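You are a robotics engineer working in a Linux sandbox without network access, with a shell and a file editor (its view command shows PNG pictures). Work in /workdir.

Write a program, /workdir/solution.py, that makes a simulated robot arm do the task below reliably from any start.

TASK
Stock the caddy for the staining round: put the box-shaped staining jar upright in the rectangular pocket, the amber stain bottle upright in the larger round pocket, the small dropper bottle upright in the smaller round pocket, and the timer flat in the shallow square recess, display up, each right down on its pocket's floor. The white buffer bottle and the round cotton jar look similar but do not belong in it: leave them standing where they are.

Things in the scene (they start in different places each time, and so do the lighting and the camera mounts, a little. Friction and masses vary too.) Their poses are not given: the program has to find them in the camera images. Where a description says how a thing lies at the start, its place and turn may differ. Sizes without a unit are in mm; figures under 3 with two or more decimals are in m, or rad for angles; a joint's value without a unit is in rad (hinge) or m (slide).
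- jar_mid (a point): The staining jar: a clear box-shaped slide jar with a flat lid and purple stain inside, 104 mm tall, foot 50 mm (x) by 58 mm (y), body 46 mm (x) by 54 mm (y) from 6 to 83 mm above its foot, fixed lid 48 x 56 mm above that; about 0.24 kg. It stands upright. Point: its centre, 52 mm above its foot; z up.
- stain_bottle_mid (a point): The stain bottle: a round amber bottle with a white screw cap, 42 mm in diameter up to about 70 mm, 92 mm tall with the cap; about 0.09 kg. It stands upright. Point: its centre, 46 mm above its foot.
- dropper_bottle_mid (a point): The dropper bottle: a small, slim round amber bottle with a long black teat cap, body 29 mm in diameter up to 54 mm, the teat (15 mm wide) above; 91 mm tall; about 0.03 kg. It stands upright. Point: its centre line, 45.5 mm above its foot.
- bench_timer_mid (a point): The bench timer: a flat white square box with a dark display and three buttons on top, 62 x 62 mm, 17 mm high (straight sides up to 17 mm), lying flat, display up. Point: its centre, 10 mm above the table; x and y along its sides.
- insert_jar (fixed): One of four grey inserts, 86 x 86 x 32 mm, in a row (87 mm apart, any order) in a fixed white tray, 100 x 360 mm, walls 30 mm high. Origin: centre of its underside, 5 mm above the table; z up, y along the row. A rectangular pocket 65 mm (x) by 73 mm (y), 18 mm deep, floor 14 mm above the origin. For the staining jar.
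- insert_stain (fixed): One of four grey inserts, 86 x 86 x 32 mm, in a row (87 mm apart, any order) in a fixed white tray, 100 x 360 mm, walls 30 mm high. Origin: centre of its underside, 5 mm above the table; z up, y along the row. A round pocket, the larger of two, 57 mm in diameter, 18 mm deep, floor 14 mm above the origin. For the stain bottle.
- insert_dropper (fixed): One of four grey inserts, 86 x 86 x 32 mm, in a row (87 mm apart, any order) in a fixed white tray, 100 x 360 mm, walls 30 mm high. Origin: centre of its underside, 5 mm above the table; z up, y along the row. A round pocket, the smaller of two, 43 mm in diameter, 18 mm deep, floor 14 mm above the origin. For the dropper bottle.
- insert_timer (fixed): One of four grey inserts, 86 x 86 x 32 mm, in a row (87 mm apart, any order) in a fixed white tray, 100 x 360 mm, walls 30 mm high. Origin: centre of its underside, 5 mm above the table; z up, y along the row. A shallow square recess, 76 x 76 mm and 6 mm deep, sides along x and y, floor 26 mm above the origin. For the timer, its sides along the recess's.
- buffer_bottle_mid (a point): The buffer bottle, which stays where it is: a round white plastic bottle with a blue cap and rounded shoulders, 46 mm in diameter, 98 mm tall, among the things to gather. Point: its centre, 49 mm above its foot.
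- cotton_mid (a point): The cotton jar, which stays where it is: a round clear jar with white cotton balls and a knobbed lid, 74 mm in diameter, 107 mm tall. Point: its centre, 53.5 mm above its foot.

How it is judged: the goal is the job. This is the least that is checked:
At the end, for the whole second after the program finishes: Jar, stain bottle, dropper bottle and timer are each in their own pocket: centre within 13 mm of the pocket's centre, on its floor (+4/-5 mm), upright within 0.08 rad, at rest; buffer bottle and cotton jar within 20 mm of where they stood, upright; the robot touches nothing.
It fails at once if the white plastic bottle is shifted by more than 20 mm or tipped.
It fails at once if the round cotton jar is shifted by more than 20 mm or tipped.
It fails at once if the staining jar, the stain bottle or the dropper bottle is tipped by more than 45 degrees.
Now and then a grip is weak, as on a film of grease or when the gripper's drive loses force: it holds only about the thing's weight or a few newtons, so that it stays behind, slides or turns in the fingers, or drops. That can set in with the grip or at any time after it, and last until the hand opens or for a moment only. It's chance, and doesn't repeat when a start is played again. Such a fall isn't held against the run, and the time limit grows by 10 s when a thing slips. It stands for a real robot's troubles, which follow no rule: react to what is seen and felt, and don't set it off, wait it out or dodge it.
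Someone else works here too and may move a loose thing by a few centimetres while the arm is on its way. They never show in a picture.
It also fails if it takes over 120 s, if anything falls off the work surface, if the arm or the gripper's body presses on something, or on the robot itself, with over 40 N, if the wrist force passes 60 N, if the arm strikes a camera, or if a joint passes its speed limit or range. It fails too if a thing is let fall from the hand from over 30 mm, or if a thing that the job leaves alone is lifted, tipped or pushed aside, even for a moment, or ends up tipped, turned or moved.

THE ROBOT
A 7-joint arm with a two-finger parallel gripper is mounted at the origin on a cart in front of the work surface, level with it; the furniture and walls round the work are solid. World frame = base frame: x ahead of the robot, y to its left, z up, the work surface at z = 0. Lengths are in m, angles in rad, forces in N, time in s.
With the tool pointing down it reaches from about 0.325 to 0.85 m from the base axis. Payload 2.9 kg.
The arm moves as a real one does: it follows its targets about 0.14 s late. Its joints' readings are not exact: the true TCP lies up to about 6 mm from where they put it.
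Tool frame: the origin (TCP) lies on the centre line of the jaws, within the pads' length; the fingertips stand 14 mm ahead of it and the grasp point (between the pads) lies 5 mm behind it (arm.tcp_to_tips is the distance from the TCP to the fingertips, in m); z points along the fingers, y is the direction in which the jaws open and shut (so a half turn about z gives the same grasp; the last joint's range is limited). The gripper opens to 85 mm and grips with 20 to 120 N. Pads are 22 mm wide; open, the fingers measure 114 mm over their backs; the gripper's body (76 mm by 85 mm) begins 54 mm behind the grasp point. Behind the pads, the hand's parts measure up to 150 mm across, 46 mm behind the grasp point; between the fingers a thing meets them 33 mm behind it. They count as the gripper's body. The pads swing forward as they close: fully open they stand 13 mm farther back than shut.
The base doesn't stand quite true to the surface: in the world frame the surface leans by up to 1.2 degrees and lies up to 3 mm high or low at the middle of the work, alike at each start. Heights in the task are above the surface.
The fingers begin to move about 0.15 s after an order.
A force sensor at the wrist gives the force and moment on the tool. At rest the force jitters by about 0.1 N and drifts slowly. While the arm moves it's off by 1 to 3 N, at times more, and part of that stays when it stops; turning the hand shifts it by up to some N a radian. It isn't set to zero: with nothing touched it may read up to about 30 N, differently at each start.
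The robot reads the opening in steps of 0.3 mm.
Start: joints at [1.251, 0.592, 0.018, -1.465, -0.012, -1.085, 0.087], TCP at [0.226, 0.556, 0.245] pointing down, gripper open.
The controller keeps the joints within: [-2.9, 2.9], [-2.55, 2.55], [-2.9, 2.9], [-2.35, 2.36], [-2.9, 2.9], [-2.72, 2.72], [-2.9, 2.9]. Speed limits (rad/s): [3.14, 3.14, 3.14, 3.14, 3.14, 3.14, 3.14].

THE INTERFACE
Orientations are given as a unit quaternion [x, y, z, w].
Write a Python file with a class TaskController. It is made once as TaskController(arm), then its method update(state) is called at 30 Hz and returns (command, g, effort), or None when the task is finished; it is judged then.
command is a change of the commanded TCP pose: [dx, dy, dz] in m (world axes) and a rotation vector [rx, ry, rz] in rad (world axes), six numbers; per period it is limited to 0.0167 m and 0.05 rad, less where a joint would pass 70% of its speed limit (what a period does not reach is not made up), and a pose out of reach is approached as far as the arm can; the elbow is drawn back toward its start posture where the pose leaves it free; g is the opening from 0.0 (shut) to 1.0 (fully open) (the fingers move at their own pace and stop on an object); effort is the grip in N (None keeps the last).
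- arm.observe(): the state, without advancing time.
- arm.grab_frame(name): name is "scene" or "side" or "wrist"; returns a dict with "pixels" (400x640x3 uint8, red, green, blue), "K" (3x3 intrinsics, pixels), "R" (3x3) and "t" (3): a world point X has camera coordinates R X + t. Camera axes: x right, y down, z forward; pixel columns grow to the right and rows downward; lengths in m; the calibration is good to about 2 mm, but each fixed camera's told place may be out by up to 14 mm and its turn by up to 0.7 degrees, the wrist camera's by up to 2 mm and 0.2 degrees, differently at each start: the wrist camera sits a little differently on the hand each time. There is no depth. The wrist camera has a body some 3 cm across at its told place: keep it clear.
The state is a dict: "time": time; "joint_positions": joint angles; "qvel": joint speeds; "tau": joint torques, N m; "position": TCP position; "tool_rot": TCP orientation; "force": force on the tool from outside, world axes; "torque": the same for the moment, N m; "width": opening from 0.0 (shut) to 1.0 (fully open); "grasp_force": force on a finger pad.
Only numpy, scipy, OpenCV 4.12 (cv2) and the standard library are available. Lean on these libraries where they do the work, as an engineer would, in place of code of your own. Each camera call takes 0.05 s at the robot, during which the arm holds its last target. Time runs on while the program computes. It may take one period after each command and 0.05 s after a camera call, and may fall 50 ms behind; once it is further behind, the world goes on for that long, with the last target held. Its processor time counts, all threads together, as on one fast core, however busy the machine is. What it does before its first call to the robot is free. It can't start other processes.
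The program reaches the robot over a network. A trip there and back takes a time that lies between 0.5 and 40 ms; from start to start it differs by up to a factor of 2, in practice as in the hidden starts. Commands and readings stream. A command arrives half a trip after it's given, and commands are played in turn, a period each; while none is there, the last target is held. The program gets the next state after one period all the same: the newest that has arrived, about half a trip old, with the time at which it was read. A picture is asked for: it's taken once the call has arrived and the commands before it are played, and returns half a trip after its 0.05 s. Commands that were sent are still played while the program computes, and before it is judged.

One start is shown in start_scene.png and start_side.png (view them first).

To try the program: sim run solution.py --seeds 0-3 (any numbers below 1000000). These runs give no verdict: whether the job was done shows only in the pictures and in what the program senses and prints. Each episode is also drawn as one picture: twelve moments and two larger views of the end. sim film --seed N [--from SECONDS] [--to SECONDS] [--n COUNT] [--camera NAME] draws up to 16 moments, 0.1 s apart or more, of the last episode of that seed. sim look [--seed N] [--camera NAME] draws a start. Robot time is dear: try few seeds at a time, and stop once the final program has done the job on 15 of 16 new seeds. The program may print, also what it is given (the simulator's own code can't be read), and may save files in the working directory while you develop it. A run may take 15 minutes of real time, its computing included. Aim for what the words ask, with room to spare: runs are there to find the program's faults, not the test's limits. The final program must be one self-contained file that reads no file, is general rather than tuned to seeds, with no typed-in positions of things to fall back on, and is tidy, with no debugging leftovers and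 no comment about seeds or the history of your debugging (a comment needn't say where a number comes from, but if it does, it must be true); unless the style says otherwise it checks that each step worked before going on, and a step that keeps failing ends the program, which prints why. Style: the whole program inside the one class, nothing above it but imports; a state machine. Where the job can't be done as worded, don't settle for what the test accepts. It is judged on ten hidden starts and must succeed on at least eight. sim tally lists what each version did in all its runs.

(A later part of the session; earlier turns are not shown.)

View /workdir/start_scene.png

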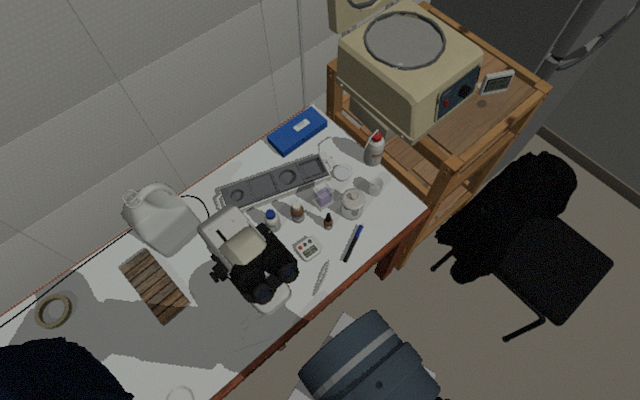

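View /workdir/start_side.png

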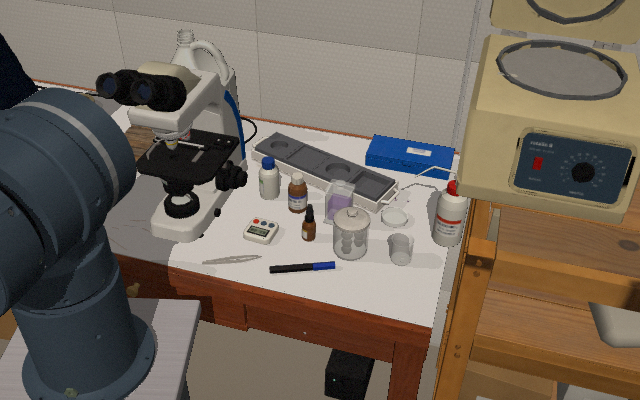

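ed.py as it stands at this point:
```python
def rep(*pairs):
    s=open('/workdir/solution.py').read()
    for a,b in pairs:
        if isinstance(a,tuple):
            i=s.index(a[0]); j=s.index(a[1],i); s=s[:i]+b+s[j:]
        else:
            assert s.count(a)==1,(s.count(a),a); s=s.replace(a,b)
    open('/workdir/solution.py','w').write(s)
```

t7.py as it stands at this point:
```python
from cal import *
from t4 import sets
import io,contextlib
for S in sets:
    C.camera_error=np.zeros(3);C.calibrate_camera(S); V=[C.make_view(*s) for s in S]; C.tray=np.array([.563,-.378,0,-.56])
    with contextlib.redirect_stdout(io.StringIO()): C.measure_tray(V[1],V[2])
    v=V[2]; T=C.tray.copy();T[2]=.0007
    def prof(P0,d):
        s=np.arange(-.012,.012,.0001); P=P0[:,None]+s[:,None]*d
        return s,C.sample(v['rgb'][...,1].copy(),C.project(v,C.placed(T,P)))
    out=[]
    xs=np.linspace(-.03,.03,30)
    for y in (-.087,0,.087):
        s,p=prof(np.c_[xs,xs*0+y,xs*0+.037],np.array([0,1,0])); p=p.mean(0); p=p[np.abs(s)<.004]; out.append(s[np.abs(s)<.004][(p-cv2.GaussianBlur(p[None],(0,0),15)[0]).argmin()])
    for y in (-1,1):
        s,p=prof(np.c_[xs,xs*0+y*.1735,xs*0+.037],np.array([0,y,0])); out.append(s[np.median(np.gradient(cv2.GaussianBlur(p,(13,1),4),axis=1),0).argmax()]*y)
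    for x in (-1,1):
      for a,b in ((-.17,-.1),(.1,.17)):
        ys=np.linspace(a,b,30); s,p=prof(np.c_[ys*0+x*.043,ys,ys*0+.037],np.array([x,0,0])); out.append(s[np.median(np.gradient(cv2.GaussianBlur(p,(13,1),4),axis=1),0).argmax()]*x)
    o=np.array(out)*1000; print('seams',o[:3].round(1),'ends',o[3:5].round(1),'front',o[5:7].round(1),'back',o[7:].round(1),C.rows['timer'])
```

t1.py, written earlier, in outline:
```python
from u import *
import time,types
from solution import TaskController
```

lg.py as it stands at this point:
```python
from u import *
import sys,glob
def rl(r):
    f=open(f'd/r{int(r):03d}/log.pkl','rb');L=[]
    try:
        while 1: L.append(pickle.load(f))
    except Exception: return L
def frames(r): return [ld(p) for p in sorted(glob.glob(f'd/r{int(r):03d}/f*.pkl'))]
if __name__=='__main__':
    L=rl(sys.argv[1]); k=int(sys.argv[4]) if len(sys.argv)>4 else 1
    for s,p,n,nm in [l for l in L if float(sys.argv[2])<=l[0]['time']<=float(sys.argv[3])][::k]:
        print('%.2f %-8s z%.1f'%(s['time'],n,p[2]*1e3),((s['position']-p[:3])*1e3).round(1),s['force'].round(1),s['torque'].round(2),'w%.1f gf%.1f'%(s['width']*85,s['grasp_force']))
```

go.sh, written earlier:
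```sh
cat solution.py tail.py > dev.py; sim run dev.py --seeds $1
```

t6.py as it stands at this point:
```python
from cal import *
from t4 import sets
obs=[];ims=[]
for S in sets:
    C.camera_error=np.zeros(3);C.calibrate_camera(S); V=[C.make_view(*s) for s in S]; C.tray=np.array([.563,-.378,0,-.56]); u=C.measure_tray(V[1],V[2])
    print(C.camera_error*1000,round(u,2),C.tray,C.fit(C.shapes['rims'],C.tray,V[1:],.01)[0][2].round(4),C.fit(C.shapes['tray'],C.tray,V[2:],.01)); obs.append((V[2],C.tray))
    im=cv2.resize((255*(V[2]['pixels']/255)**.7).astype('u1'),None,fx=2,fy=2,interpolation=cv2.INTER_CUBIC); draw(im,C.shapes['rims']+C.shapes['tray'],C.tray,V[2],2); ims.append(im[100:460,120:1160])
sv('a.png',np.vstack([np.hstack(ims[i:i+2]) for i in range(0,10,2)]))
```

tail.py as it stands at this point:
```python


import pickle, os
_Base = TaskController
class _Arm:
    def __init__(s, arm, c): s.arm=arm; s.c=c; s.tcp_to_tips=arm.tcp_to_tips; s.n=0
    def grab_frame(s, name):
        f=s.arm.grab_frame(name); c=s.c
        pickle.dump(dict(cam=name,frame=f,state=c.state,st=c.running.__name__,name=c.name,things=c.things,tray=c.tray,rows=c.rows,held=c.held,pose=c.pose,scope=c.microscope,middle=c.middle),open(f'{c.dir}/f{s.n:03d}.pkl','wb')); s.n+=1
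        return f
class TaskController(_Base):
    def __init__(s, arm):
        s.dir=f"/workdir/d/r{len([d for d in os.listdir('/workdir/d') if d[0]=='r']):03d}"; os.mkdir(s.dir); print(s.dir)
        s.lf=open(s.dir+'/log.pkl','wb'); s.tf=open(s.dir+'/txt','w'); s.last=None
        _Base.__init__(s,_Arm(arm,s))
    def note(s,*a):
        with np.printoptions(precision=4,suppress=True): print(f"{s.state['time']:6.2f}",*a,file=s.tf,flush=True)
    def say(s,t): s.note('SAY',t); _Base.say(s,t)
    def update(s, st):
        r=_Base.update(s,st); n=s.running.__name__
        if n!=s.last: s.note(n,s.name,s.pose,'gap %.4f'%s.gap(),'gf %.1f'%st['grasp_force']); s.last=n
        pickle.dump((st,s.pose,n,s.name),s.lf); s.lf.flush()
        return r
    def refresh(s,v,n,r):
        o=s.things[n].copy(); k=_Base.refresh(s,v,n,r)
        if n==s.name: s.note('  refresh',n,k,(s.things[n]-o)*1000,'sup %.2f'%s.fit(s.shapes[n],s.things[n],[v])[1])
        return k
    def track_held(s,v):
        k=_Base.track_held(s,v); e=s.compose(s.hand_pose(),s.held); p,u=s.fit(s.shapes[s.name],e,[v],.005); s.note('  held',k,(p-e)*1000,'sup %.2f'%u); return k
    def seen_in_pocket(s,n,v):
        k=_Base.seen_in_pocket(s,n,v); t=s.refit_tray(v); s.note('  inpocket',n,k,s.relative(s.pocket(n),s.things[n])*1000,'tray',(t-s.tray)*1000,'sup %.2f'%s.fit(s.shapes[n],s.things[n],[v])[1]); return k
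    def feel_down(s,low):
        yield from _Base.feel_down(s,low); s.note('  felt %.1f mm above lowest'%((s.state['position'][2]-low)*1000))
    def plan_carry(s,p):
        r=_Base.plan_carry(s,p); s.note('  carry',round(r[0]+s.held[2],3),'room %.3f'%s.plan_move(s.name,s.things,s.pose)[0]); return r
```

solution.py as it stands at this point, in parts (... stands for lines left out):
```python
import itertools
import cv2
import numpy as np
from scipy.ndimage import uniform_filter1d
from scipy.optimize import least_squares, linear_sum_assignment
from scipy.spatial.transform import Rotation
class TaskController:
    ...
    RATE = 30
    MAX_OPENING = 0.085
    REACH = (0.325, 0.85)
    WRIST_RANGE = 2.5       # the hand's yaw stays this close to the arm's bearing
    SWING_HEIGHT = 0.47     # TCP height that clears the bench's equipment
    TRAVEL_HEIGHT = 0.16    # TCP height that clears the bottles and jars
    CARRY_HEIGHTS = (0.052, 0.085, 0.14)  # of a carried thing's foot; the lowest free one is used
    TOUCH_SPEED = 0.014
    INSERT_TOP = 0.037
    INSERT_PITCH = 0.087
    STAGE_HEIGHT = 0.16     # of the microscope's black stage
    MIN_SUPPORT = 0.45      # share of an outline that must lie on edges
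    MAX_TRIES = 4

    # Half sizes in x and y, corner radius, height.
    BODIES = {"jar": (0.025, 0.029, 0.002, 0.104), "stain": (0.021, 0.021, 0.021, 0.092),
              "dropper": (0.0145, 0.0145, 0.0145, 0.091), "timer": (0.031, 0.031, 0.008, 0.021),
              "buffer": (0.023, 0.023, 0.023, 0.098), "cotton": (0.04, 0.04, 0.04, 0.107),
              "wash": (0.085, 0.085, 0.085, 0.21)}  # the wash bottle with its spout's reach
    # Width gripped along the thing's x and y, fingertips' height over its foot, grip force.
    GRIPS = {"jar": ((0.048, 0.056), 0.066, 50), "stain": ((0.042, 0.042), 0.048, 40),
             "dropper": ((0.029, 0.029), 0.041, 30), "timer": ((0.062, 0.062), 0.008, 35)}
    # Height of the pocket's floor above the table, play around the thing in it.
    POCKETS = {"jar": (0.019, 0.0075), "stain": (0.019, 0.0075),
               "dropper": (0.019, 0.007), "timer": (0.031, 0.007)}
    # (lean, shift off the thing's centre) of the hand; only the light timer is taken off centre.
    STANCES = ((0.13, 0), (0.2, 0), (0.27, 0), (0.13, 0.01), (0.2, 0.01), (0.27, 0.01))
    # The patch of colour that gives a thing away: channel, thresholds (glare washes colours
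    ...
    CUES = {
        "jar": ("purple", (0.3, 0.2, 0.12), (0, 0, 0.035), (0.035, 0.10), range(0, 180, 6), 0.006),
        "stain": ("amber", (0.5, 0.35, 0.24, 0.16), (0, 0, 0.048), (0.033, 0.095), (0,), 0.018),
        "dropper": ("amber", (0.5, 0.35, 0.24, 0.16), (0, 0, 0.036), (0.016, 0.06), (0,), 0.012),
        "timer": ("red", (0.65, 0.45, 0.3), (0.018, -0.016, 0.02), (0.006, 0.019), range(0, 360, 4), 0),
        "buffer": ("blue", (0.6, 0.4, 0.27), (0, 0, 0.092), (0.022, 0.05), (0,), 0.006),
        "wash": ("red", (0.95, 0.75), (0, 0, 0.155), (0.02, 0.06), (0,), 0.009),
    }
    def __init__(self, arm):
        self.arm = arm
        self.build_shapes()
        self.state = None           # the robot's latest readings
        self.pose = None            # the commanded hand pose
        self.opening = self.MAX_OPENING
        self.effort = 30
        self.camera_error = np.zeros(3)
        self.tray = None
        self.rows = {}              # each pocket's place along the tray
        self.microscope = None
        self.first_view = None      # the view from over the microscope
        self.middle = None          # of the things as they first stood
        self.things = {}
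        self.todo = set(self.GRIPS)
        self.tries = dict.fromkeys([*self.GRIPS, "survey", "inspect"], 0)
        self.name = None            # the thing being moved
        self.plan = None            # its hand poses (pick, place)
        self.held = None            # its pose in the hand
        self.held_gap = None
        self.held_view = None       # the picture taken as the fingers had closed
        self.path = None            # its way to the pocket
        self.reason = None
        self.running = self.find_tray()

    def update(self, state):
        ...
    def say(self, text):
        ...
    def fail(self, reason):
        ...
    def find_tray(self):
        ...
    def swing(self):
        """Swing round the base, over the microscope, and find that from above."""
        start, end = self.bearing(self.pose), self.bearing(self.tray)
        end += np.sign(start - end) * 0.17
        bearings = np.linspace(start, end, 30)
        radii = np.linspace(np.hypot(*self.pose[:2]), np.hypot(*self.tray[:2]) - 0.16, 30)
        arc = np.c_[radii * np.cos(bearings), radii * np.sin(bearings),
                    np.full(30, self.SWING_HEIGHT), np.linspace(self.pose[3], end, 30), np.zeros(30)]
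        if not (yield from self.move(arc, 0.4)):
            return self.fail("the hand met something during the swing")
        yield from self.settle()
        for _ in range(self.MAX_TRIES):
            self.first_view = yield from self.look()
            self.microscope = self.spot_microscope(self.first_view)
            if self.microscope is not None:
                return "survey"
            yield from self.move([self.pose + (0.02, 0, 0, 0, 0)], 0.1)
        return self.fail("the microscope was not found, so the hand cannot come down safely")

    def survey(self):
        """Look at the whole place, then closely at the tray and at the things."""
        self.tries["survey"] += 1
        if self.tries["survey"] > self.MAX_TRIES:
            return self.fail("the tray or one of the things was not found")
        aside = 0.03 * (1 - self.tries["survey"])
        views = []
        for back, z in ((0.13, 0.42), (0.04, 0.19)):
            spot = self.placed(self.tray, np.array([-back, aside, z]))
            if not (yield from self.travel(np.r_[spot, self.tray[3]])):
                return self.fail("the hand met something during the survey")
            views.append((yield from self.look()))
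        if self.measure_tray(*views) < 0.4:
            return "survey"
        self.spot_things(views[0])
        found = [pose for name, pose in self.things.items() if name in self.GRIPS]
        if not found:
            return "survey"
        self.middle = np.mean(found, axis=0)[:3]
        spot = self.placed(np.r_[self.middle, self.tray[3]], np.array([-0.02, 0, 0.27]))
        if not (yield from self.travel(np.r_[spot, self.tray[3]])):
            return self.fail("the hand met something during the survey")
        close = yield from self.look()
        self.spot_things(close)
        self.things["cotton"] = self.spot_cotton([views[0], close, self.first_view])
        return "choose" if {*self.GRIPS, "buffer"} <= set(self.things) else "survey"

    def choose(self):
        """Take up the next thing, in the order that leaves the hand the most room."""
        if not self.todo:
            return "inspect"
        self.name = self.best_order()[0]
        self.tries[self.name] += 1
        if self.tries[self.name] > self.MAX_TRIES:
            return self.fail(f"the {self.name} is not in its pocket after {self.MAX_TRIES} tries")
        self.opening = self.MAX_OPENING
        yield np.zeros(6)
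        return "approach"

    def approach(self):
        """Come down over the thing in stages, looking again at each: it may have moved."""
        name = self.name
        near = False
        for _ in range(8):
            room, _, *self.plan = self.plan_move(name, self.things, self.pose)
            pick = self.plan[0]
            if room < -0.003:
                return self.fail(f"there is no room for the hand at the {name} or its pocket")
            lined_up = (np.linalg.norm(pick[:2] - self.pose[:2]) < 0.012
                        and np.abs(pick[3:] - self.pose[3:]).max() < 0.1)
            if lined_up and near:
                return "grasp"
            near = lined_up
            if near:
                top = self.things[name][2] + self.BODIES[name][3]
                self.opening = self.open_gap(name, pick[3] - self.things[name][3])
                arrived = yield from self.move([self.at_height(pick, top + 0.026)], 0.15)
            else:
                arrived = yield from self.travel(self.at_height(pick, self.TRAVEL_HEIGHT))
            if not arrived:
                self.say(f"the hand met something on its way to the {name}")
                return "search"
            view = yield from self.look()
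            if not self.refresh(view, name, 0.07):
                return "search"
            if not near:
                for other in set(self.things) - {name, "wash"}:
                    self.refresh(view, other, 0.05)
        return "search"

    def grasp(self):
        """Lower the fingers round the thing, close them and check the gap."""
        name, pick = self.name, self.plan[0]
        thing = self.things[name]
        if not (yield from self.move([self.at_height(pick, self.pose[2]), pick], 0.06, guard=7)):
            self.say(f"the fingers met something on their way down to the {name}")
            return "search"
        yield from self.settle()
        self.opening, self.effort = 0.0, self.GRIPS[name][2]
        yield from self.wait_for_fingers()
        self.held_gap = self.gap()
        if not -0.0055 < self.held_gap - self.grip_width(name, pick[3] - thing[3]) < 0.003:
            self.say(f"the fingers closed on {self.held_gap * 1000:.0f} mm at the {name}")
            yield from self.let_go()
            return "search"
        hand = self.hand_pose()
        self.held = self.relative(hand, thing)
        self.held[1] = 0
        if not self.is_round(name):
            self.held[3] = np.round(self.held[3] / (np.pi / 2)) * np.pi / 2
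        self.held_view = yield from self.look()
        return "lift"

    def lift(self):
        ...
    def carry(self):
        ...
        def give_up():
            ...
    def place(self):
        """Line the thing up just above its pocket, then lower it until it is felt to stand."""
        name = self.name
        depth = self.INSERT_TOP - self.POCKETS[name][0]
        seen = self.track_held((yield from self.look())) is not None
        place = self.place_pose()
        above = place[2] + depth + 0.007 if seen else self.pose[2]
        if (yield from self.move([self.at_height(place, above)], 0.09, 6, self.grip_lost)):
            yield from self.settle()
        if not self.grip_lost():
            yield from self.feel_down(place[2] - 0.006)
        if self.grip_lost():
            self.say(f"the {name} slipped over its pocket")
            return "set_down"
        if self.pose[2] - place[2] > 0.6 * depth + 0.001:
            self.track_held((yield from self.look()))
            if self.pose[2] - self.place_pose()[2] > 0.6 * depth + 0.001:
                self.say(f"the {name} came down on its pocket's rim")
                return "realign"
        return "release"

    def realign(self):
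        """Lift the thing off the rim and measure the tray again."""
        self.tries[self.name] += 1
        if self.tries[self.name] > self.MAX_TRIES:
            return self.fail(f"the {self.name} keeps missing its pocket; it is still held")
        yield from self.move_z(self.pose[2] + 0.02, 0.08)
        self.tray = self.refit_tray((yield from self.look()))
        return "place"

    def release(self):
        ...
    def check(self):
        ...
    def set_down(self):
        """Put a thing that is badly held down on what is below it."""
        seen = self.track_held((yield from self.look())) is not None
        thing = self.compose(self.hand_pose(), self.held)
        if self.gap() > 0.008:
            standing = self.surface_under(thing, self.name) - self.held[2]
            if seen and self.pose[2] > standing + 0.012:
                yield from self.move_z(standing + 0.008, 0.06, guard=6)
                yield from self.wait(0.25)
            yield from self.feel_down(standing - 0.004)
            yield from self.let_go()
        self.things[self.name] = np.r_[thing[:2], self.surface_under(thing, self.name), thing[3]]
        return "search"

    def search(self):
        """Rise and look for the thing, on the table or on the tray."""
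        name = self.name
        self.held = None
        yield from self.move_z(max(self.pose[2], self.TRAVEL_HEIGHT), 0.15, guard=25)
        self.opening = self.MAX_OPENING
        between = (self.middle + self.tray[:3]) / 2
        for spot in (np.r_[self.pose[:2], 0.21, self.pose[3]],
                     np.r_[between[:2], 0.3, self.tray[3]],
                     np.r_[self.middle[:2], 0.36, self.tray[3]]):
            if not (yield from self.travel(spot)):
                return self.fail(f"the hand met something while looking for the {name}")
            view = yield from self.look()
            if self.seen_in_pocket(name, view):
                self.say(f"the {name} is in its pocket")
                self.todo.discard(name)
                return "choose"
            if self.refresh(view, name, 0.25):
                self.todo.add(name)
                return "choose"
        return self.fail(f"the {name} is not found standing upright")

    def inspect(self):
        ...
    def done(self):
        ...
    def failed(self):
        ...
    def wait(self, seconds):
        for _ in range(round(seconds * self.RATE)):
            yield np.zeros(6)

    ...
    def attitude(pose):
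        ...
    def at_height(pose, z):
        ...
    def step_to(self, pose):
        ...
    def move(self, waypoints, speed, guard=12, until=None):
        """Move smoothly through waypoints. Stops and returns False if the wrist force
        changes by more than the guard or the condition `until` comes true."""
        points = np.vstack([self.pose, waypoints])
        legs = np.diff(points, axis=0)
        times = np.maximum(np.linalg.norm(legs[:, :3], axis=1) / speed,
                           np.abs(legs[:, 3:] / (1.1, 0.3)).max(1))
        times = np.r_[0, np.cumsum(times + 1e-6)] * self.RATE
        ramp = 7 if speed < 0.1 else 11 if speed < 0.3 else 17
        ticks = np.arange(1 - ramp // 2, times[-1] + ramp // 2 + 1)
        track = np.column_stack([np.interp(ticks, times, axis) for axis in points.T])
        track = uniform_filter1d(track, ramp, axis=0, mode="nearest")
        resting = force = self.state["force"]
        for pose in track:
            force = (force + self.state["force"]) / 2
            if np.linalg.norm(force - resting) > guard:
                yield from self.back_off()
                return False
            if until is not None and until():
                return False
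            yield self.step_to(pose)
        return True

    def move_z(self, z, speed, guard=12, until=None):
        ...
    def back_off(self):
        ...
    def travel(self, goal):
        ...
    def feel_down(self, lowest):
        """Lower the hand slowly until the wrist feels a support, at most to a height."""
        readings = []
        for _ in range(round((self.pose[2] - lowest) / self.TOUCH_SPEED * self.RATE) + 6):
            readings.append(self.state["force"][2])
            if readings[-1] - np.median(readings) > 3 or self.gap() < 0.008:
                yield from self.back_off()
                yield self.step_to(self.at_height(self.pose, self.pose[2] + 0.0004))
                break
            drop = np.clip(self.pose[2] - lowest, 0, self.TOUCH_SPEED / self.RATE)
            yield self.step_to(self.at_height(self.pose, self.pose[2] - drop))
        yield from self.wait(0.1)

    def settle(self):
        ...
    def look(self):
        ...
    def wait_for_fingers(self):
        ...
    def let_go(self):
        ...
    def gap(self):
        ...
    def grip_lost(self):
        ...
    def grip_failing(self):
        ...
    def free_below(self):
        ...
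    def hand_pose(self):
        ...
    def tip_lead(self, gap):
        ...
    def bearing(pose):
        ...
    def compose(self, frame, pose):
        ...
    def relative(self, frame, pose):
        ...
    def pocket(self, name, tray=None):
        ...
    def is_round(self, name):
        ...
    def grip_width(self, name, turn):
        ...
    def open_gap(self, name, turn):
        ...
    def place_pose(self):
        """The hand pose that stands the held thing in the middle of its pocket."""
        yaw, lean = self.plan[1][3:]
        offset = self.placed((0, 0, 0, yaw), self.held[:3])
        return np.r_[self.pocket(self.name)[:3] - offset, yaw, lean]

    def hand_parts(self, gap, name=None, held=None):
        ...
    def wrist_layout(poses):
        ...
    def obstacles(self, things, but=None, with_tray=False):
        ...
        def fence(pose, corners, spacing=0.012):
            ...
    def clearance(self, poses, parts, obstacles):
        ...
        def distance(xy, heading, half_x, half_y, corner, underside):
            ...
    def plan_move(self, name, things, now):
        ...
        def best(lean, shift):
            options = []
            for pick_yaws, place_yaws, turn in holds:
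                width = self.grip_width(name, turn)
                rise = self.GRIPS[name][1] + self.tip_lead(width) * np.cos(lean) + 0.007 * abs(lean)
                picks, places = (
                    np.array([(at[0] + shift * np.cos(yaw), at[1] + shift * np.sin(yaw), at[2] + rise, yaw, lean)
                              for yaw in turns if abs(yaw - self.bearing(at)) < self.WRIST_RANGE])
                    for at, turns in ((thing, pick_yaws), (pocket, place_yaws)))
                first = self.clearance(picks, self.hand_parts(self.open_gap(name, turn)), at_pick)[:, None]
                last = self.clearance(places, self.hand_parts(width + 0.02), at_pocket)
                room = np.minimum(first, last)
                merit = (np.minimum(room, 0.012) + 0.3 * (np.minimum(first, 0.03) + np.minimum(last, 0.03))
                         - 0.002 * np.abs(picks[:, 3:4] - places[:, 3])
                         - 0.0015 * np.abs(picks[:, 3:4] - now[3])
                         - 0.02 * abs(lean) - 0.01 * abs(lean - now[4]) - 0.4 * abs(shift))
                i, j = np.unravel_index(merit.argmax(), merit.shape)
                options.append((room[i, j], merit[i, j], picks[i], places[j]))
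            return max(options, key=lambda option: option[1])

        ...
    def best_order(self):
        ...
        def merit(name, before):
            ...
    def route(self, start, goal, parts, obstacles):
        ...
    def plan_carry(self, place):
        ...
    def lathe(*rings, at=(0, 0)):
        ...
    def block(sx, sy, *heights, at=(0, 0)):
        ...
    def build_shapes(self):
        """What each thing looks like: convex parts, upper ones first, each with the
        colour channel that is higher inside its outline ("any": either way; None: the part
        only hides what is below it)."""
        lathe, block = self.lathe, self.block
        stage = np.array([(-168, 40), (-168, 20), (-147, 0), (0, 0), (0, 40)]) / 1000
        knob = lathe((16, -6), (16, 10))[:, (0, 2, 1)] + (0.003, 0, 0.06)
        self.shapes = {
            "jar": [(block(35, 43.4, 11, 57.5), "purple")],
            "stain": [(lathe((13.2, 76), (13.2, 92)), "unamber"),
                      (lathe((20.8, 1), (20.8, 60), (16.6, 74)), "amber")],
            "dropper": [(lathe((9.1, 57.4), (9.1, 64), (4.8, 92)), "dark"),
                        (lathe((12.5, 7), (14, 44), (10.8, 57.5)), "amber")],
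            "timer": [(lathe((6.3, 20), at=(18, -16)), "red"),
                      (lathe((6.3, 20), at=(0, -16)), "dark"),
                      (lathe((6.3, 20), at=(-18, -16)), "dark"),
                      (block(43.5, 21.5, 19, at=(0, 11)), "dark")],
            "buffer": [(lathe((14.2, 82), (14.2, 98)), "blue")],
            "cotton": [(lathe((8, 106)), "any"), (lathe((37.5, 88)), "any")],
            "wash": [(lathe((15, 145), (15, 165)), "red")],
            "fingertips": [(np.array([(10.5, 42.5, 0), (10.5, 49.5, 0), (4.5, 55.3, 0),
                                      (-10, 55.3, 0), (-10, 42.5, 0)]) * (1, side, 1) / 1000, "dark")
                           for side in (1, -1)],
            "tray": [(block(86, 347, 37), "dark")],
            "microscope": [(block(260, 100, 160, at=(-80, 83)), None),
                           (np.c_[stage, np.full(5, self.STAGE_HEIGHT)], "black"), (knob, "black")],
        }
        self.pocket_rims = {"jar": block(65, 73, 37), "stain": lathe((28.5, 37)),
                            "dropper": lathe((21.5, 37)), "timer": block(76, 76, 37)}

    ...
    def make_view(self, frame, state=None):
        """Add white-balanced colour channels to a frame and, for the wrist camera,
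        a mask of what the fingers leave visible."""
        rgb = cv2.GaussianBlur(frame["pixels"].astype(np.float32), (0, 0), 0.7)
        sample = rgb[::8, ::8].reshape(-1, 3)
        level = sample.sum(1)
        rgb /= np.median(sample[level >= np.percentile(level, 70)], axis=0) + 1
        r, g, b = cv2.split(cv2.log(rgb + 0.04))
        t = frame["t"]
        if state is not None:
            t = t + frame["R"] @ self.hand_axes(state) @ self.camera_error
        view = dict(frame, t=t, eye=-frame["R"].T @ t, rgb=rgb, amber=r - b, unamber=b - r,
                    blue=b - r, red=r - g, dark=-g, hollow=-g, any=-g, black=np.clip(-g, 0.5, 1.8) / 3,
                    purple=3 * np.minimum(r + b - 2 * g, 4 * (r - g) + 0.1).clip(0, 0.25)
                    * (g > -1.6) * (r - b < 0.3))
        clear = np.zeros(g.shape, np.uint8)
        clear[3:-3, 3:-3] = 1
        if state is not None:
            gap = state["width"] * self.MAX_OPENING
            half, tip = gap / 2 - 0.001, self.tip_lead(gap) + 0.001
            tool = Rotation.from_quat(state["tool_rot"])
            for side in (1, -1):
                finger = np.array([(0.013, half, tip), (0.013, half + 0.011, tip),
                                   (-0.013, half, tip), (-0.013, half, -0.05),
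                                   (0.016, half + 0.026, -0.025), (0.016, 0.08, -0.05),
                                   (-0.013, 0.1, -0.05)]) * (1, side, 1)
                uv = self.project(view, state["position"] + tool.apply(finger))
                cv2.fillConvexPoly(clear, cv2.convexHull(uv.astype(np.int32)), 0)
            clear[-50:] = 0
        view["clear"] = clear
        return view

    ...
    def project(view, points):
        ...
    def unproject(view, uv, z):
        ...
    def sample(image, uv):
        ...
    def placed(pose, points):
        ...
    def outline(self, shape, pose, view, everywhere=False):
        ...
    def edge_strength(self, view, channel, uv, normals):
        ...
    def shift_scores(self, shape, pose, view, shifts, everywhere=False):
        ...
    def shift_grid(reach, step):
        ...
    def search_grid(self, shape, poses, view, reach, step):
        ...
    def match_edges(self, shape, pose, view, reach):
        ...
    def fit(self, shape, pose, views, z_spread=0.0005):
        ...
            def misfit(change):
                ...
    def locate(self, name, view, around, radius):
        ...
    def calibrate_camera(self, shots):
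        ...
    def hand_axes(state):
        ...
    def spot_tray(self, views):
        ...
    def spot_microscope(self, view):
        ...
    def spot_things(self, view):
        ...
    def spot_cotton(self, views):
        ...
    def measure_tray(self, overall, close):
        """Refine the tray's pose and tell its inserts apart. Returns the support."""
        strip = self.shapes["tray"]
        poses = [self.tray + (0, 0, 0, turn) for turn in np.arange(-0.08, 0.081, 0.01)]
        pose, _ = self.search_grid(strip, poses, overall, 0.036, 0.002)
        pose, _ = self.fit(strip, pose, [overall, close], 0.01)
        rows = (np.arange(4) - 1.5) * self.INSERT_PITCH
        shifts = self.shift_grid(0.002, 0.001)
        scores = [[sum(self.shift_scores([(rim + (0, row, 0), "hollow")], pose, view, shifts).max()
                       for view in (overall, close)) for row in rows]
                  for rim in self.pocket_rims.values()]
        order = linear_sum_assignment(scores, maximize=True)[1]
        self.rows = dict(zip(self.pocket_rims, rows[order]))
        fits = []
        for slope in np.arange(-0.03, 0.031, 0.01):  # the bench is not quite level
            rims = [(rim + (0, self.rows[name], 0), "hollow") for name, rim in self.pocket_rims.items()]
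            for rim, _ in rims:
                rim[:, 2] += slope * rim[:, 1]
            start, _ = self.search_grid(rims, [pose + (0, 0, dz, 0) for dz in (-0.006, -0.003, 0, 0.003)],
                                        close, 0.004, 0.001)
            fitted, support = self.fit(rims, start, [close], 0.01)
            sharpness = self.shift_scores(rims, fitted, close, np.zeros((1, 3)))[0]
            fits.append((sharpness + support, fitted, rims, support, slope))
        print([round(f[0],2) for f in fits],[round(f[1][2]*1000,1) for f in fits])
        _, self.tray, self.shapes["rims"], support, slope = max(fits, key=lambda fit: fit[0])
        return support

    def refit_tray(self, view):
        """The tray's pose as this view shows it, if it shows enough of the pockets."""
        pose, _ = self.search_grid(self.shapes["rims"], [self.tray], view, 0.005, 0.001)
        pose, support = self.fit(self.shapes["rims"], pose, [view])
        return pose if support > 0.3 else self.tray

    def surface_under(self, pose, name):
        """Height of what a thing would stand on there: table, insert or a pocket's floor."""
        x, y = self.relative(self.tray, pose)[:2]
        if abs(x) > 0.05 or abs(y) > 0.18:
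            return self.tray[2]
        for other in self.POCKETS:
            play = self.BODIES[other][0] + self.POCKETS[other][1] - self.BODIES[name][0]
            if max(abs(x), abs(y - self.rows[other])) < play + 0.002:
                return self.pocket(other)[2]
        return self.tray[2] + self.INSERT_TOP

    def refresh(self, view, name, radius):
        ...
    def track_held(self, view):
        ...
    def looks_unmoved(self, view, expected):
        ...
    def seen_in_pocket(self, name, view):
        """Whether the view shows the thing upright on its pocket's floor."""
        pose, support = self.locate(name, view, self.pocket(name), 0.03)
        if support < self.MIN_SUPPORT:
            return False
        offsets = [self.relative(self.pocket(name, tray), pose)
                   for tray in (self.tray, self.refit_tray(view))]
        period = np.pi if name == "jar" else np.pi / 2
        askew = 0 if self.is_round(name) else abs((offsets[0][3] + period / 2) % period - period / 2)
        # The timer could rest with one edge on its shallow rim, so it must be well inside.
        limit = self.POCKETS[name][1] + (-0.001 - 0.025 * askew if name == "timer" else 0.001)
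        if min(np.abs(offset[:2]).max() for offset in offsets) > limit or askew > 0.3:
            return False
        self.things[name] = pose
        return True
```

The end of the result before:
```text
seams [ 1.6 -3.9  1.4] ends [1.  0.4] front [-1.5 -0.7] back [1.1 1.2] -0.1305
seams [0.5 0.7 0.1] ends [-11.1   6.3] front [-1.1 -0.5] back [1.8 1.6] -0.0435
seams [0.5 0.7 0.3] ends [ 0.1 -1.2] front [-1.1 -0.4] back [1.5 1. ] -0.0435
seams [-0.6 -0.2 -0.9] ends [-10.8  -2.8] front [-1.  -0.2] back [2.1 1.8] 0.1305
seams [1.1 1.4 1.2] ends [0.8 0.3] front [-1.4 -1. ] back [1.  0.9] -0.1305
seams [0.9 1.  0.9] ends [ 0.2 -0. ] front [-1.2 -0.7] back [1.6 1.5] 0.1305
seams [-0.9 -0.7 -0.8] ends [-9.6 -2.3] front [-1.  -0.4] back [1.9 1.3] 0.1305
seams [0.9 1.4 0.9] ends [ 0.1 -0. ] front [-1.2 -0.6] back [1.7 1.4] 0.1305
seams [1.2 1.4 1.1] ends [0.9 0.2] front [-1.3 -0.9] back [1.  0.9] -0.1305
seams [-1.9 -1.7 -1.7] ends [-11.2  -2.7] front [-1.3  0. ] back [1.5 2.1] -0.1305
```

```bash
cd /workdir; python3 - <<'E'
from ed import rep
rep(
('block(86, 347, 37)','block(88.5, 346.5, 37)'),
(('        fits = []\n        for slope','    def surface_under'),'''        inserts = [(rim + (0, self.rows[name], 0), "hollow") for name, rim in self.pocket_rims.items()]
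        inserts += [(self.block(78, 2.2, 37, at=(0, y)), "hollow") for y in (-87, 0, 87)]  # the seams
        self.shapes["inserts"] = inserts + strip
        heights = [np.r_[pose[:2], z, pose[3]] for z in np.arange(-0.008, 0.0081, 0.002)]
        pose, _ = self.search_grid(inserts + strip, heights, close, 0.006, 0.001)
        self.tray, support = self.fit(inserts + strip, pose, [close], 0.01)
        return support

    def refit_tray(self, view):
        """The tray's pose as this view shows it, if it shows enough of the inserts."""
        shape = self.shapes["inserts"]
        pose, _ = self.search_grid(shape, [self.tray], view, 0.004, 0.001)
        pose, support = self.fit(shape, pose, [view])
        return pose if support > 0.3 else self.tray

'''))
E
sed -i "s/C.shapes\['rims'\]+C.shapes\['tray'\]/C.shapes['inserts']/; s/C.shapes\['rims'\]/C.shapes['inserts']/" t6.py;  OMP_NUM_THREADS=1 python3 t6.py | cut -c1-80; sed -i 's/T\[2\]=.0007/pass/' t7.py; python3 t7.py
cat > t8.py <<'E'
from t1 import *
from lg import *
import sys
for r in map(int,sys.argv[1:]):
    F=[d for d in frames(r) if d['cam']=='wrist']; S=[(d['frame'],d['state']) for d in F[:3]]
    C.camera_error=np.zeros(3);C.calibrate_camera(S); V=[C.make_view(*s) for s in S]; C.tray=F[1]['tray']; C.measure_tray(V[1],V[2]); print(r)
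    for d in F:
        if d['st'] in('place','check','inspect'):
            v=C.make_view(d['frame'],d['state']); t=C.refit_tray(v); n=d['name']
            p,s=C.locate(n,v,C.pocket(n),.03) if d['st']=='check' else (None,0)
            print('  %5.1f %-8s %-8s yaw %5.2f z %.2f'%(d['state']['time'],d['st'],n,d['pose'][3],d['pose'][2]),(C.relative(C.pocket(n),C.pocket(n,t))[:2]*1000).round(1),C.fit(C.shapes['inserts'],t,[v])[1].round(2),'' if p is None else (C.relative(C.pocket(n),p)[:2]*1000).round(1))
            if d['st']=='inspect':
                for n in C.GRIPS: p,s=C.locate(n,v,C.pocket(n),.03); print('     ',n,(C.relative(C.pocket(n,t),p)[:2]*1000).round(1))
E
OMP_NUM_THREADS=1 python3 t8.py 2 3 4 5 6
```

```text
[-1.2328 -1.3633  0.9324] 0.76 [ 0.5648 -0.385   0.0007 -0.5591] 0.0003 (array([
[-1.64   -0.0927  0.0023] 0.72 [ 0.5606 -0.3664  0.0004 -0.5042] 0.0002 (array([
[-2.4081  0.5213 -1.4682] 0.77 [ 0.576  -0.386   0.0007 -0.5914] 0.0005 (array([
[-2.7526 -1.3707 -1.1587] 0.83 [ 0.5564 -0.381   0.0004 -0.6106] 0.0 (array([ 0.
[-1.9565 -1.3286 -0.2034] 0.77 [ 0.5667 -0.3865  0.0009 -0.6067] 0.0009 (array([
[-1.9192  0.6787 -0.4261] 0.78 [ 0.5644 -0.3667  0.0009 -0.4793] 0.0006 (array([
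[-2.8385 -1.3434 -1.2581] 0.84 [ 0.5569 -0.381   0.0008 -0.6105] 0.0005 (array([
[-1.8868  0.6824 -0.4541] 0.8 [ 0.5644 -0.3667  0.0011 -0.4793] 0.0007 (array([ 
[-1.9178 -1.336   0.0505] 0.77 [ 0.5667 -0.3865  0.0007 -0.6065] 0.0006 (array([
[-1.2424 -1.3365  0.9095] 0.76 [ 0.5653 -0.3855  0.001  -0.5596] 0.0006 (array([
seams [ 0.1  0.3 -0.1] ends [-0.5 -1.1] front [-1.5 -0.8] back [1.1 1.1] -0.1305
seams [ 0.1  0.4 -0. ] ends [-0.6  6.1] front [-1.8 -1.1] back [1.1 1.1] -0.0435
seams [ 0.2  0.4 -0. ] ends [-0.2 -1.5] front [-1.4 -0.6] back [1.3 0.9] -0.0435
seams [-0.1  0.5 -0.2] ends [-10.3  -2. ] front [-1.3 -0.5] back [2.  1.5] 0.1305
seams [ 0.1  0.3 -0. ] ends [-0.2 -0.9] front [-1.7 -0.7] back [0.5 1.1] -0.1305
seams [ 0.1  0.1 -0. ] ends [-0.6 -1.1] front [-1.3 -0.8] back [1.4 1.2] 0.1305
seams [-0.2  0.5 -0.2] ends [-8.9 -1.8] front [-1.  -0.3] back [1.7 1.3] 0.1305
seams [ 0.1  0.6 -0.1] ends [-0.5 -1.2] front [-1.3 -0.8] back [1.4 1.1] 0.1305
seams [ 0.1  0.3 -0. ] ends [-0.2 -0.9] front [-1.9 -0.7] back [0.4 1. ] -0.1305
seams [ 0.1  0.1 -0. ] ends [-9.1 -1. ] front [-1.5 -0.7] back [1.3 1.3] -0.1305
2
   21.9 place    stain    yaw  0.44 z 0.11 [0. 0.] 0.09 
   27.8 check    stain    yaw  0.44 z 0.17 [ 8.8 -0.3] 0.56 
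   46.1 place    dropper  yaw  0.44 z 0.10 [ 6.4 -0. ] 0.59 
   50.8 check    dropper  yaw  0.44 z 0.18 [ 6.7 -0.6] 0.63 [ 0.4 -8.7]
   60.8 place    jar      yaw -0.61 z 0.21 [ 8.6 -0.7] 0.56 
   66.1 check    jar      yaw -0.61 z 0.18 [ 2.1 -0.7] 0.45 [ 5.3 -0.8]
3
   27.8 place    dropper  yaw -0.35 z 0.11 [-1.5  0.6] 0.72 
   32.2 check    dropper  yaw -0.35 z 0.18 [-2.  0.] 0.75 [-0.3 -0.4]
   50.1 place    timer    yaw -0.61 z 0.16 [2.8 0.3] 0.69 
   54.5 check    timer    yaw -0.61 z 0.17 [2.5 0.2] 0.86 [ 1.2 -0.7]
   63.8 place    jar      yaw -2.18 z 0.13 [-1. -0.] 0.61 
   68.3 check    jar      yaw -2.18 z 0.17 [-1.2 -0.4] 0.76 [ 0.1 -6.7]
   76.7 place    stain    yaw -1.92 z 0.11 [-1.6  0.2] 0.49 
   81.2 check    stain    yaw -1.92 z 0.18 [-1.9 -0.2] 0.57 [-1.6 -5. ]
   83.5 inspect  stain    yaw -0.61 z 0.30 [-0.3 -1. ] 0.58 
      jar [ 0.9 -6.3]
      stain [ 0.  -4.6]
      dropper [0.1 1.5]
      timer [-1.4 -1.7]
4
   23.2 place    dropper  yaw -1.79 z 0.19 [-0.8 -0.4] 0.66 
   28.5 check    dropper  yaw -1.79 z 0.17 [-0.9 -0.3] 0.71 [-0.9 -2.2]
   36.4 place    jar      yaw -2.05 z 0.13 [-2.7 -1.4] 0.43 
   40.7 check    jar      yaw -2.05 z 0.17 [-2.9 -1. ] 0.68 [-1.4 -2.1]
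   59.0 place    timer    yaw -0.48 z 0.16 [3.5 0.1] 0.65 
   63.9 check    timer    yaw -0.48 z 0.17 [ 3.2 -0.1] 0.75 [ 0.9 -0.1]
   73.0 place    stain    yaw -1.79 z 0.11 [ 0.7 -0.5] 0.59 
   77.7 check    stain    yaw -1.79 z 0.17 [ 0.4 -0.8] 0.72 [-0.3 -3. ]
   80.0 inspect  stain    yaw -0.48 z 0.30 [ 0.  -0.5] 0.66 
      jar [ 1.4 -0.1]
      stain [-1.7 -1.7]
      dropper [-0.7  3.2]
      timer [-2.5 -0.9]
5
   21.7 place    stain    yaw  0.44 z 0.11 [3.2 1.6] 0.38 
   26.1 check    stain    yaw  0.44 z 0.17 [ 2.5 -0.3] 0.59 [0.2 1.6]
   47.1 place    timer    yaw -0.61 z 0.16 [-2.2 -0.3] 0.54 
   49.5 place    timer    yaw -0.61 z 0.05 [-1.6 -0. ] 0.56 
   50.5 place    timer    yaw -0.61 z 0.05 [-1.8 -0.1] 0.59 
   52.5 place    timer    yaw -0.61 z 0.05 [-2. -0.] 0.52 
   53.6 place    timer    yaw -0.61 z 0.05 [-1.9 -0.2] 0.57 
   55.6 place    timer    yaw -0.61 z 0.05 [-2.  -0.1] 0.6 
6
   21.5 place    stain    yaw -0.03 z 0.11 [2.3 1.1] 0.81 
   26.4 check    stain    yaw -0.03 z 0.17 [2.2 0.6] 0.79 [ 0.4 -0.9]
   35.2 place    timer    yaw -0.56 z 0.07 [-1.2  0.2] 0.56 
   38.8 check    timer    yaw -0.56 z 0.18 [-2.  -0.1] 0.67 [ 0.8 -2.6]
```

```bash
cd /workdir; python3 - <<'E'
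from ed import rep
rep(
('''        pose, _ = self.fit(strip, pose, [overall, close], 0.01)
''','''        poses = [pose + (0, 0, 0, turn) for turn in np.arange(-0.03, 0.031, 0.006)]
        pose, _ = self.fit(strip, self.search_grid(strip, poses, close, 0.012, 0.0015)[0], [close])
'''),
('shifts = self.shift_grid(0.002, 0.001)','shifts = self.shift_grid(0.005, 0.001)'),
('close, 0.006, 0.001)','close, 0.008, 0.001)'),
('''        if self.measure_tray(*views) < 0.4:''','''        if self.tries["survey"] == 1:
            self.calibrate_camera([view["shot"] for view in (self.first_view, *views)])
            views = [self.make_view(*view["shot"]) for view in views]
        if self.measure_tray(*views) < 0.55:'''),
('view = dict(frame, t=t,','view = dict(frame, shot=(frame, state), t=t,'),
(('    def refit_tray','    def surface_under'),'''    def refit_tray(self, view, name, thing):
        """The tray's pose as a view shows it past a thing, if it shows enough of the inserts."""
        half_x, half_y, _, height = np.multiply(self.BODIES[name], 1000)
        body = (self.lathe((half_x, 0), (half_x, height)) if self.is_round(name)
                else self.block(2 * half_x, 2 * half_y, 0, height))
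        shape = [(self.placed(self.relative(self.tray, thing), body), None), *self.shapes["inserts"]]
        poses = [self.tray + (0, 0, 0, turn) for turn in (-0.01, 0, 0.01)]
        pose, support = self.fit(shape, self.search_grid(shape, poses, view, 0.005, 0.001)[0], [view])
        shift = np.linalg.norm((self.pocket(name, pose) - self.pocket(name))[:2])
        return pose if support > 0.4 and shift < 0.006 else self.tray

'''),
('self.refit_tray(view))]','self.refit_tray(view, name, pose))]'),
('''        self.held = None            #''','''        self.goal = None            # its pose in its pocket
        self.held = None            #'''),
('''        self.held_view = yield from self.look()
''','''        self.goal = self.pocket(name)
        yield self.step_to(self.at_height(self.pose, self.pose[2] + 0.0005))
        self.held_view = yield from self.look()
'''),
('return np.r_[self.pocket(self.name)[:3] - offset, yaw, lean]','return np.r_[self.goal[:3] - offset, yaw, lean]'),
('''        seen = self.track_held((yield from self.look())) is not None
        place = self.place_pose()
''','''        view = yield from self.look()
        seen = self.track_held(view) is not None
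        # Seen from here, the pocket shares the arm's errors with the thing in the hand.
        tray = self.refit_tray(view, name, self.compose(self.hand_pose(), self.held))
        self.goal = self.pocket(name, tray)
        place = self.place_pose()
'''),
('''        if self.pose[2] - place[2] > 0.6 * depth + 0.001:''','''        if self.pose[2] - place[2] > 0.011:'''),
('''self.place_pose()[2] > 0.6 * depth + 0.001:''','''self.place_pose()[2] > 0.011:'''),
('''        """Lift the thing off the rim and measure the tray again."""''','''        """Lift the thing off the rim, to look and line it up again."""'''),
('''        self.tray = self.refit_tray((yield from self.look()))
''',''),
('MAX_TRIES = 4','MAX_TRIES = 5'),
('(0.029, 0.029), 0.041, 30), "timer": ((0.062, 0.062), 0.008, 35)','(0.027, 0.027), 0.038, 30), "timer": ((0.062, 0.062), 0.0085, 35)'),
('+ 0.007 * abs(lean)','+ 0.011 * abs(lean)'),
('self.pose[2] + 0.0004','self.pose[2] + 0.001'),
(('        if self.gap() > 0.008:\n            standing','    def search('),'''        surface = self.surface_under(thing, self.name)
        self.things[self.name] = np.r_[thing[:2], surface, thing[3]]
        if self.gap() < 0.008:
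            return "search"
        standing = surface - self.held[2]
        if seen and self.pose[2] > standing + 0.012:
            yield from self.move_z(standing + 0.008, 0.06, guard=6)
            yield from self.wait(0.25)
        if self.pose[2] > standing + 0.002:
            yield from self.feel_down(standing - 0.004)
        yield from self.let_go()
        self.held = None
        return "choose" if seen and surface == self.tray[2] else "search"

'''),
('''        self.opening = self.MAX_OPENING
        yield np.zeros(6)
''','''        yield np.zeros(6)
'''),
('''                return False
        parts, obstacles = self.hand_parts(self.MAX''','''                return False
        self.opening = self.MAX_OPENING
        parts, obstacles = self.hand_parts(self.MAX'''),
('''        self.opening = self.MAX_OPENING
        between''','''        between'''),
)
s=open('tail.py').read()
s=s.replace("t=s.refit_tray(v); s.note('  inpocket',n,k,s.relative(s.pocket(n),s.things[n])*1000,'tray',(t-s.tray)*1000,","t=s.refit_tray(v,n,s.things[n]); s.note('  inpocket',n,k,s.relative(s.pocket(n,t),s.things[n])[:2]*1000,'tray',s.relative(s.pocket(n),s.pocket(n,t))[:2]*1000,")
s=s.replace("scope=c.microscope","err=c.camera_error,scope=c.microscope").replace("precision=4,suppress=True","precision=3,suppress=True")
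open('tail.py','w').write(s)
s=open('vw.py').read(); open('vw.py','w').write(s.replace("        v=C.make_view","        C.camera_error=d.get('err',np.zeros(3));v=C.make_view"))
s=open('t8.py').read(); open('t8.py','w').write(s.replace("t=C.refit_tray(v); n=d['name']","n=d['name'];t=C.refit_tray(v,n,C.compose(np.r_[d['state']['position'],d['pose'][3]],d['held']) if d['held'] is not None else d['things'][n])"))
E
OMP_NUM_THREADS=1 python3 t6.py | cut -c1-70;OMP_NUM_THREADS=1 python3 t8.py 2 5
cat > sm.py <<'E'
from lg import *
for r in map(int,sys.argv[1:]):
    L=rl(r); F=np.array([l[0]['force'] for l in L]); d=np.linalg.norm(F-np.median(F,0),axis=1); print('== r',r)
    print('force',[(round(L[i][0]['time'],1),L[i][2],L[i][3],int(d[i])) for i in range(1,len(L)-1) if d[i]>22 and d[i]==d[max(0,i-20):i+20].max()])
    T=open(f'd/r{r:03d}/txt').read().splitlines()
    for l in T:
        if ('SAY' in l and 'is in its' not in l) or 'inpocket' in l or '   carry' in l or 'felt' in l or ('held' in l and 'held 0.0 ' not in l) or 'False' in l: print(l[:130])
E
sh go.sh 0,6,2,3; python3 sm.py 7 8 9 10
```

```text
[-1.2328 -1.3633  0.9324] 0.64 [ 0.5648 -0.385   0.     -0.5596] -0.00
[-1.64   -0.0927  0.0023] 0.72 [ 0.5606 -0.3664  0.0004 -0.5043] 0.000
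[-2.4081  0.5213 -1.4682] 0.76 [ 0.576  -0.386   0.0006 -0.5913] 0.000
[-2.7526 -1.3707 -1.1587] 0.82 [ 0.5564 -0.381   0.0004 -0.6106] 0.0 (
[-1.9565 -1.3286 -0.2034] 0.77 [ 0.5667 -0.3865  0.001  -0.6067] 0.000
[-1.9192  0.6787 -0.4261] 0.77 [ 0.5644 -0.3668  0.0009 -0.4791] 0.000
[-2.8385 -1.3434 -1.2581] 0.84 [ 0.5569 -0.381   0.0008 -0.6105] 0.000
[-1.8868  0.6824 -0.4541] 0.79 [ 0.5644 -0.3667  0.0011 -0.4793] 0.000
[-1.9178 -1.336   0.0505] 0.77 [ 0.5667 -0.3865  0.0007 -0.6065] 0.000
[-1.2424 -1.3365  0.9095] 0.77 [ 0.5653 -0.3855  0.0009 -0.5598] 0.000
2
   21.9 place    stain    yaw  0.44 z 0.11 [3.1 1.7] 0.39 
   27.8 check    stain    yaw  0.44 z 0.17 [ 3.3 -0. ] 0.62 [0.6 2.5]
   46.1 place    dropper  yaw  0.44 z 0.10 [0.  0.2] 0.6 
   50.8 check    dropper  yaw  0.44 z 0.18 [-1.6 -0.5] 0.71 [-2.9  2.2]
   60.8 place    jar      yaw -0.61 z 0.21 [ 1.9 -0.6] 0.63 
   66.1 check    jar      yaw -0.61 z 0.18 [ 2.  -0.6] 0.67 [-1.4 -0.7]
5
   21.7 place    stain    yaw  0.44 z 0.11 [3.2 1.6] 0.37 
   26.1 check    stain    yaw  0.44 z 0.17 [ 3.3 -0. ] 0.62 [0.2 1.6]
   47.1 place    timer    yaw -0.61 z 0.16 [-2.2 -0.5] 0.53 
   49.5 place    timer    yaw -0.61 z 0.05 [-1.5 -0. ] 0.57 
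   50.5 place    timer    yaw -0.61 z 0.05 [-1.6 -0. ] 0.58 
   52.5 place    timer    yaw -0.61 z 0.05 [-1.6 -0.1] 0.53 
   53.6 place    timer    yaw -0.61 z 0.05 [-1.5 -0.2] 0.56 
   55.6 place    timer    yaw -0.61 z 0.05 [-1.6 -0.1] 0.57 
seed 0: ran (69.72 s, 4.07 s of it while the program computed)
  peaks (forces smoothed over 0.04 s; joint_speed as a share of its limit): {'wrist_N': 36.78, 'joint_speed': 0.32}
  printed:
    /workdir/d/r010
      26.8 s  the stain is in its pocket
      42.6 s  the timer is in its pocket
      55.3 s  the jar came down on its pocket's rim
      58.4 s  the jar came down on its pocket's rim
      61.6 s  the jar came down on its pocket's rim
      64.9 s  the jar came down on its pocket's rim
      68.2 s  the jar came down on its pocket's rim
      68.2 s  giving up: the jar keeps missing its pocket; it is still held
seed 6: ran (69.53 s, 3.92 s of it while the program computed)
  peaks (forces smoothed over 0.04 s; joint_speed as a share of its limit): {'wrist_N': 20.94, 'joint_speed': 0.34}
  printed:
    /workdir/d/r008
      26.6 s  the stain is in its pocket
      38.8 s  the timer is in its pocket
      51.9 s  the dropper is in its pocket
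      65.0 s  the jar is in its pocket
      67.6 s  done: all four things are seen in their pockets
seed 2: ran (78.06 s, 5.4 s of it while the program computed)
  peaks (forces smoothed over 0.04 s; joint_speed as a share of its limit): {'wrist_N': 27.97, 'joint_speed': 0.48}; upsets: ['jar was moved 19 mm at 15.1 s']
  printed:
    /workdir/d/r007
      17.8 s  the grip on the dropper gave way while lifting
      33.1 s  the dropper is in its pocket
      35.0 s  the jar is 20 mm from where it was
      47.1 s  the stain is in its pocket
      60.7 s  the jar is in its pocket
      73.4 s  the timer is in its pocket
      76.1 s  done: all four things are seen in their pockets
seed 3: ran (82.19 s, 4.97 s of it while the program computed)
  peaks (forces smoothed over 0.04 s; joint_speed as a share of its limit): {'wrist_N': 26.99, 'joint_speed': 0.39}; upsets: ['jar was moved 25 mm at 9.1 s']
  printed:
    /workdir/d/r009
      32.5 s  the dropper is in its pocket
      46.2 s  the jar is in its pocket
      58.6 s  the timer is in its pocket
      65.0 s  the grip on the stain gave way while lifting
      77.4 s  the stain is in its pocket
      80.2 s  done: all four things are seen in their pockets
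seed 0 drawn, picture: /workdir/pics/film_17_0.png
seed 2 drawn, picture: /workdir/pics/film_17_2.png
seed 3 drawn, picture: /workdir/pics/film_17_3.png
seed 6 drawn, picture: /workdir/pics/film_17_6.png
4 run
== r 7
force [(39.8, 'lift', 'stain', 28)]
 17.80   carry 0.142 room 0.014
 17.80 SAY the grip on the dropper gave way while lifting
 22.79   carry 0.142 room 0.014
 31.52   felt 3.9 mm above lowest
 33.15   inpocket dropper True [ 0.477 -0.45 ] tray [2.553 0.922] sup 0.75
 34.98 SAY the jar is 20 mm from where it was
 39.60   carry 0.054 room 0.027
 45.57   felt 10.8 mm above lowest
 47.13   inpocket stain True [ 2.105 -1.487] tray [ 0.28  -0.726] sup 0.77
 52.85   carry 0.054 room 0.012
 59.27   felt 6.1 mm above lowest
 60.74   inpocket jar True [0.771 0.593] tray [-2.286  0.644] sup 0.75
 65.57   carry 0.087 room 0.021
 71.70   felt 5.0 mm above lowest
 73.43   inpocket timer True [ 1.809 -0.536] tray [-3.575  0.883] sup 1.00
 76.08   inpocket jar True [1.685 0.67 ] tray [-0.641 -0.928] sup 0.85
 76.08   inpocket stain True [1.973 0.954] tray [-0.542 -0.999] sup 0.73
 76.08   inpocket dropper True [ 0.198 -4.726] tray [-0.317 -0.874] sup 0.65
 76.08   inpocket timer True [ 1.369 -0.593] tray [-1.104 -0.887] sup 1.00
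 76.08 SAY done: all four things are seen in their pockets
== r 8
force []
 17.37   carry 0.053 room 0.020
 24.98   felt 3.2 mm above lowest
 26.58   inpocket stain True [1.203 0.467] tray [2.375 0.454] sup 0.85
 31.42   carry 0.053 room 0.014
 37.08   felt 6.6 mm above lowest
 38.81   inpocket timer True [ 0.727 -1.744] tray [-1.831 -0.097] sup 1.00
 43.66   carry 0.053 room 0.023
 50.25   felt 5.1 mm above lowest
 51.88   inpocket dropper True [1.059 0.265] tray [-0.826  0.584] sup 0.79
 56.96   carry 0.053 room 0.031
 63.52   felt 4.4 mm above lowest
 65.02   inpocket jar True [0.688 0.367] tray [-2.223  0.251] sup 0.79
 67.61   inpocket jar True [0.962 0.585] tray [-0.771 -0.323] sup 0.96
 67.61   inpocket stain True [1.945 0.61 ] tray [-0.921 -0.263] sup 0.78
 67.61   inpocket dropper True [ 1.431 -2.776] tray [-0.788 -0.316] sup 0.80
 67.61   inpocket timer True [ 0.537 -1.46 ] tray [-0.668 -0.206] sup 0.97
 67.61 SAY done: all four things are seen in their pockets
== r 9
force [(37.8, 'grasp', 'jar', 30), (51.6, 'lift', 'timer', 27), (68.6, 'grasp', 'stain', 27)]
 23.09   carry 0.052 room 0.017
 30.88   felt 3.3 mm above lowest
 32.52   inpocket dropper True [ 1.339 -0.112] tray [ 3.121 -0.788] sup 0.78
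 38.17   carry 0.052 room 0.003
 44.70   felt 5.0 mm above lowest
 46.20   inpocket jar True [1.554 0.74 ] tray [-0.295  0.443] sup 0.74
 51.37   carry 0.052 room 0.020
 56.87   felt 5.9 mm above lowest
 58.63   inpocket timer True [0.575 0.564] tray [-2.187  0.43 ] sup 0.99
 64.69   carry 0.052 room 0.029
 65.03 SAY the grip on the stain gave way while lifting
 65.39   held 0.007749249476229103 [ 0.176  1.501  0.051 -3.855] sup 0.93
 69.03   carry 0.052 room 0.029
 75.83   felt 3.5 mm above lowest
 77.39   inpocket stain True [ 1.54  -1.272] tray [-4.757  0.583] sup 0.90
 80.21   inpocket jar True [ 2.072 -0.279] tray [ 0.168 -0.755] sup 0.76
 80.21   inpocket stain True [-0.761 -1.181] tray [ 0.03  -0.605] sup 0.78
 80.21   inpocket dropper True [ 1.408 -0.46 ] tray [ 0.251 -0.623] sup 0.72
 80.21   inpocket timer True [-0.847  0.982] tray [ 0.066 -0.62 ] sup 1.00
 80.21 SAY done: all four things are seen in their pockets
== r 10
force [(33.4, 'lift', 'timer', 36), (47.3, 'grasp', 'jar', 40)]
 17.63   carry 0.053 room 0.014
 25.19   felt 4.2 mm above lowest
 26.79   inpocket stain True [1.183 1.747] tray [ 3.253 -0.628] sup 0.90
 33.02   carry 0.141 room 0.011
 40.87   felt 4.2 mm above lowest
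 42.63   inpocket timer True [ 0.033 -4.918] tray [ 0.505 -1.251] sup 0.58
 47.68   carry 0.141 room 0.027
 55.13   felt 17.4 mm above lowest
 55.33 SAY the jar came down on its pocket's rim
 58.23   felt 17.0 mm above lowest
 58.43 SAY the jar came down on its pocket's rim
 61.40   felt 16.8 mm above lowest
 61.60 SAY the jar came down on its pocket's rim
 64.70   felt 16.8 mm above lowest
 64.90 SAY the jar came down on its pocket's rim
 68.03   felt 16.9 mm above lowest
 68.23 SAY the jar came down on its pocket's rim
 68.23 SAY giving up: the jar keeps missing its pocket; it is still held
```

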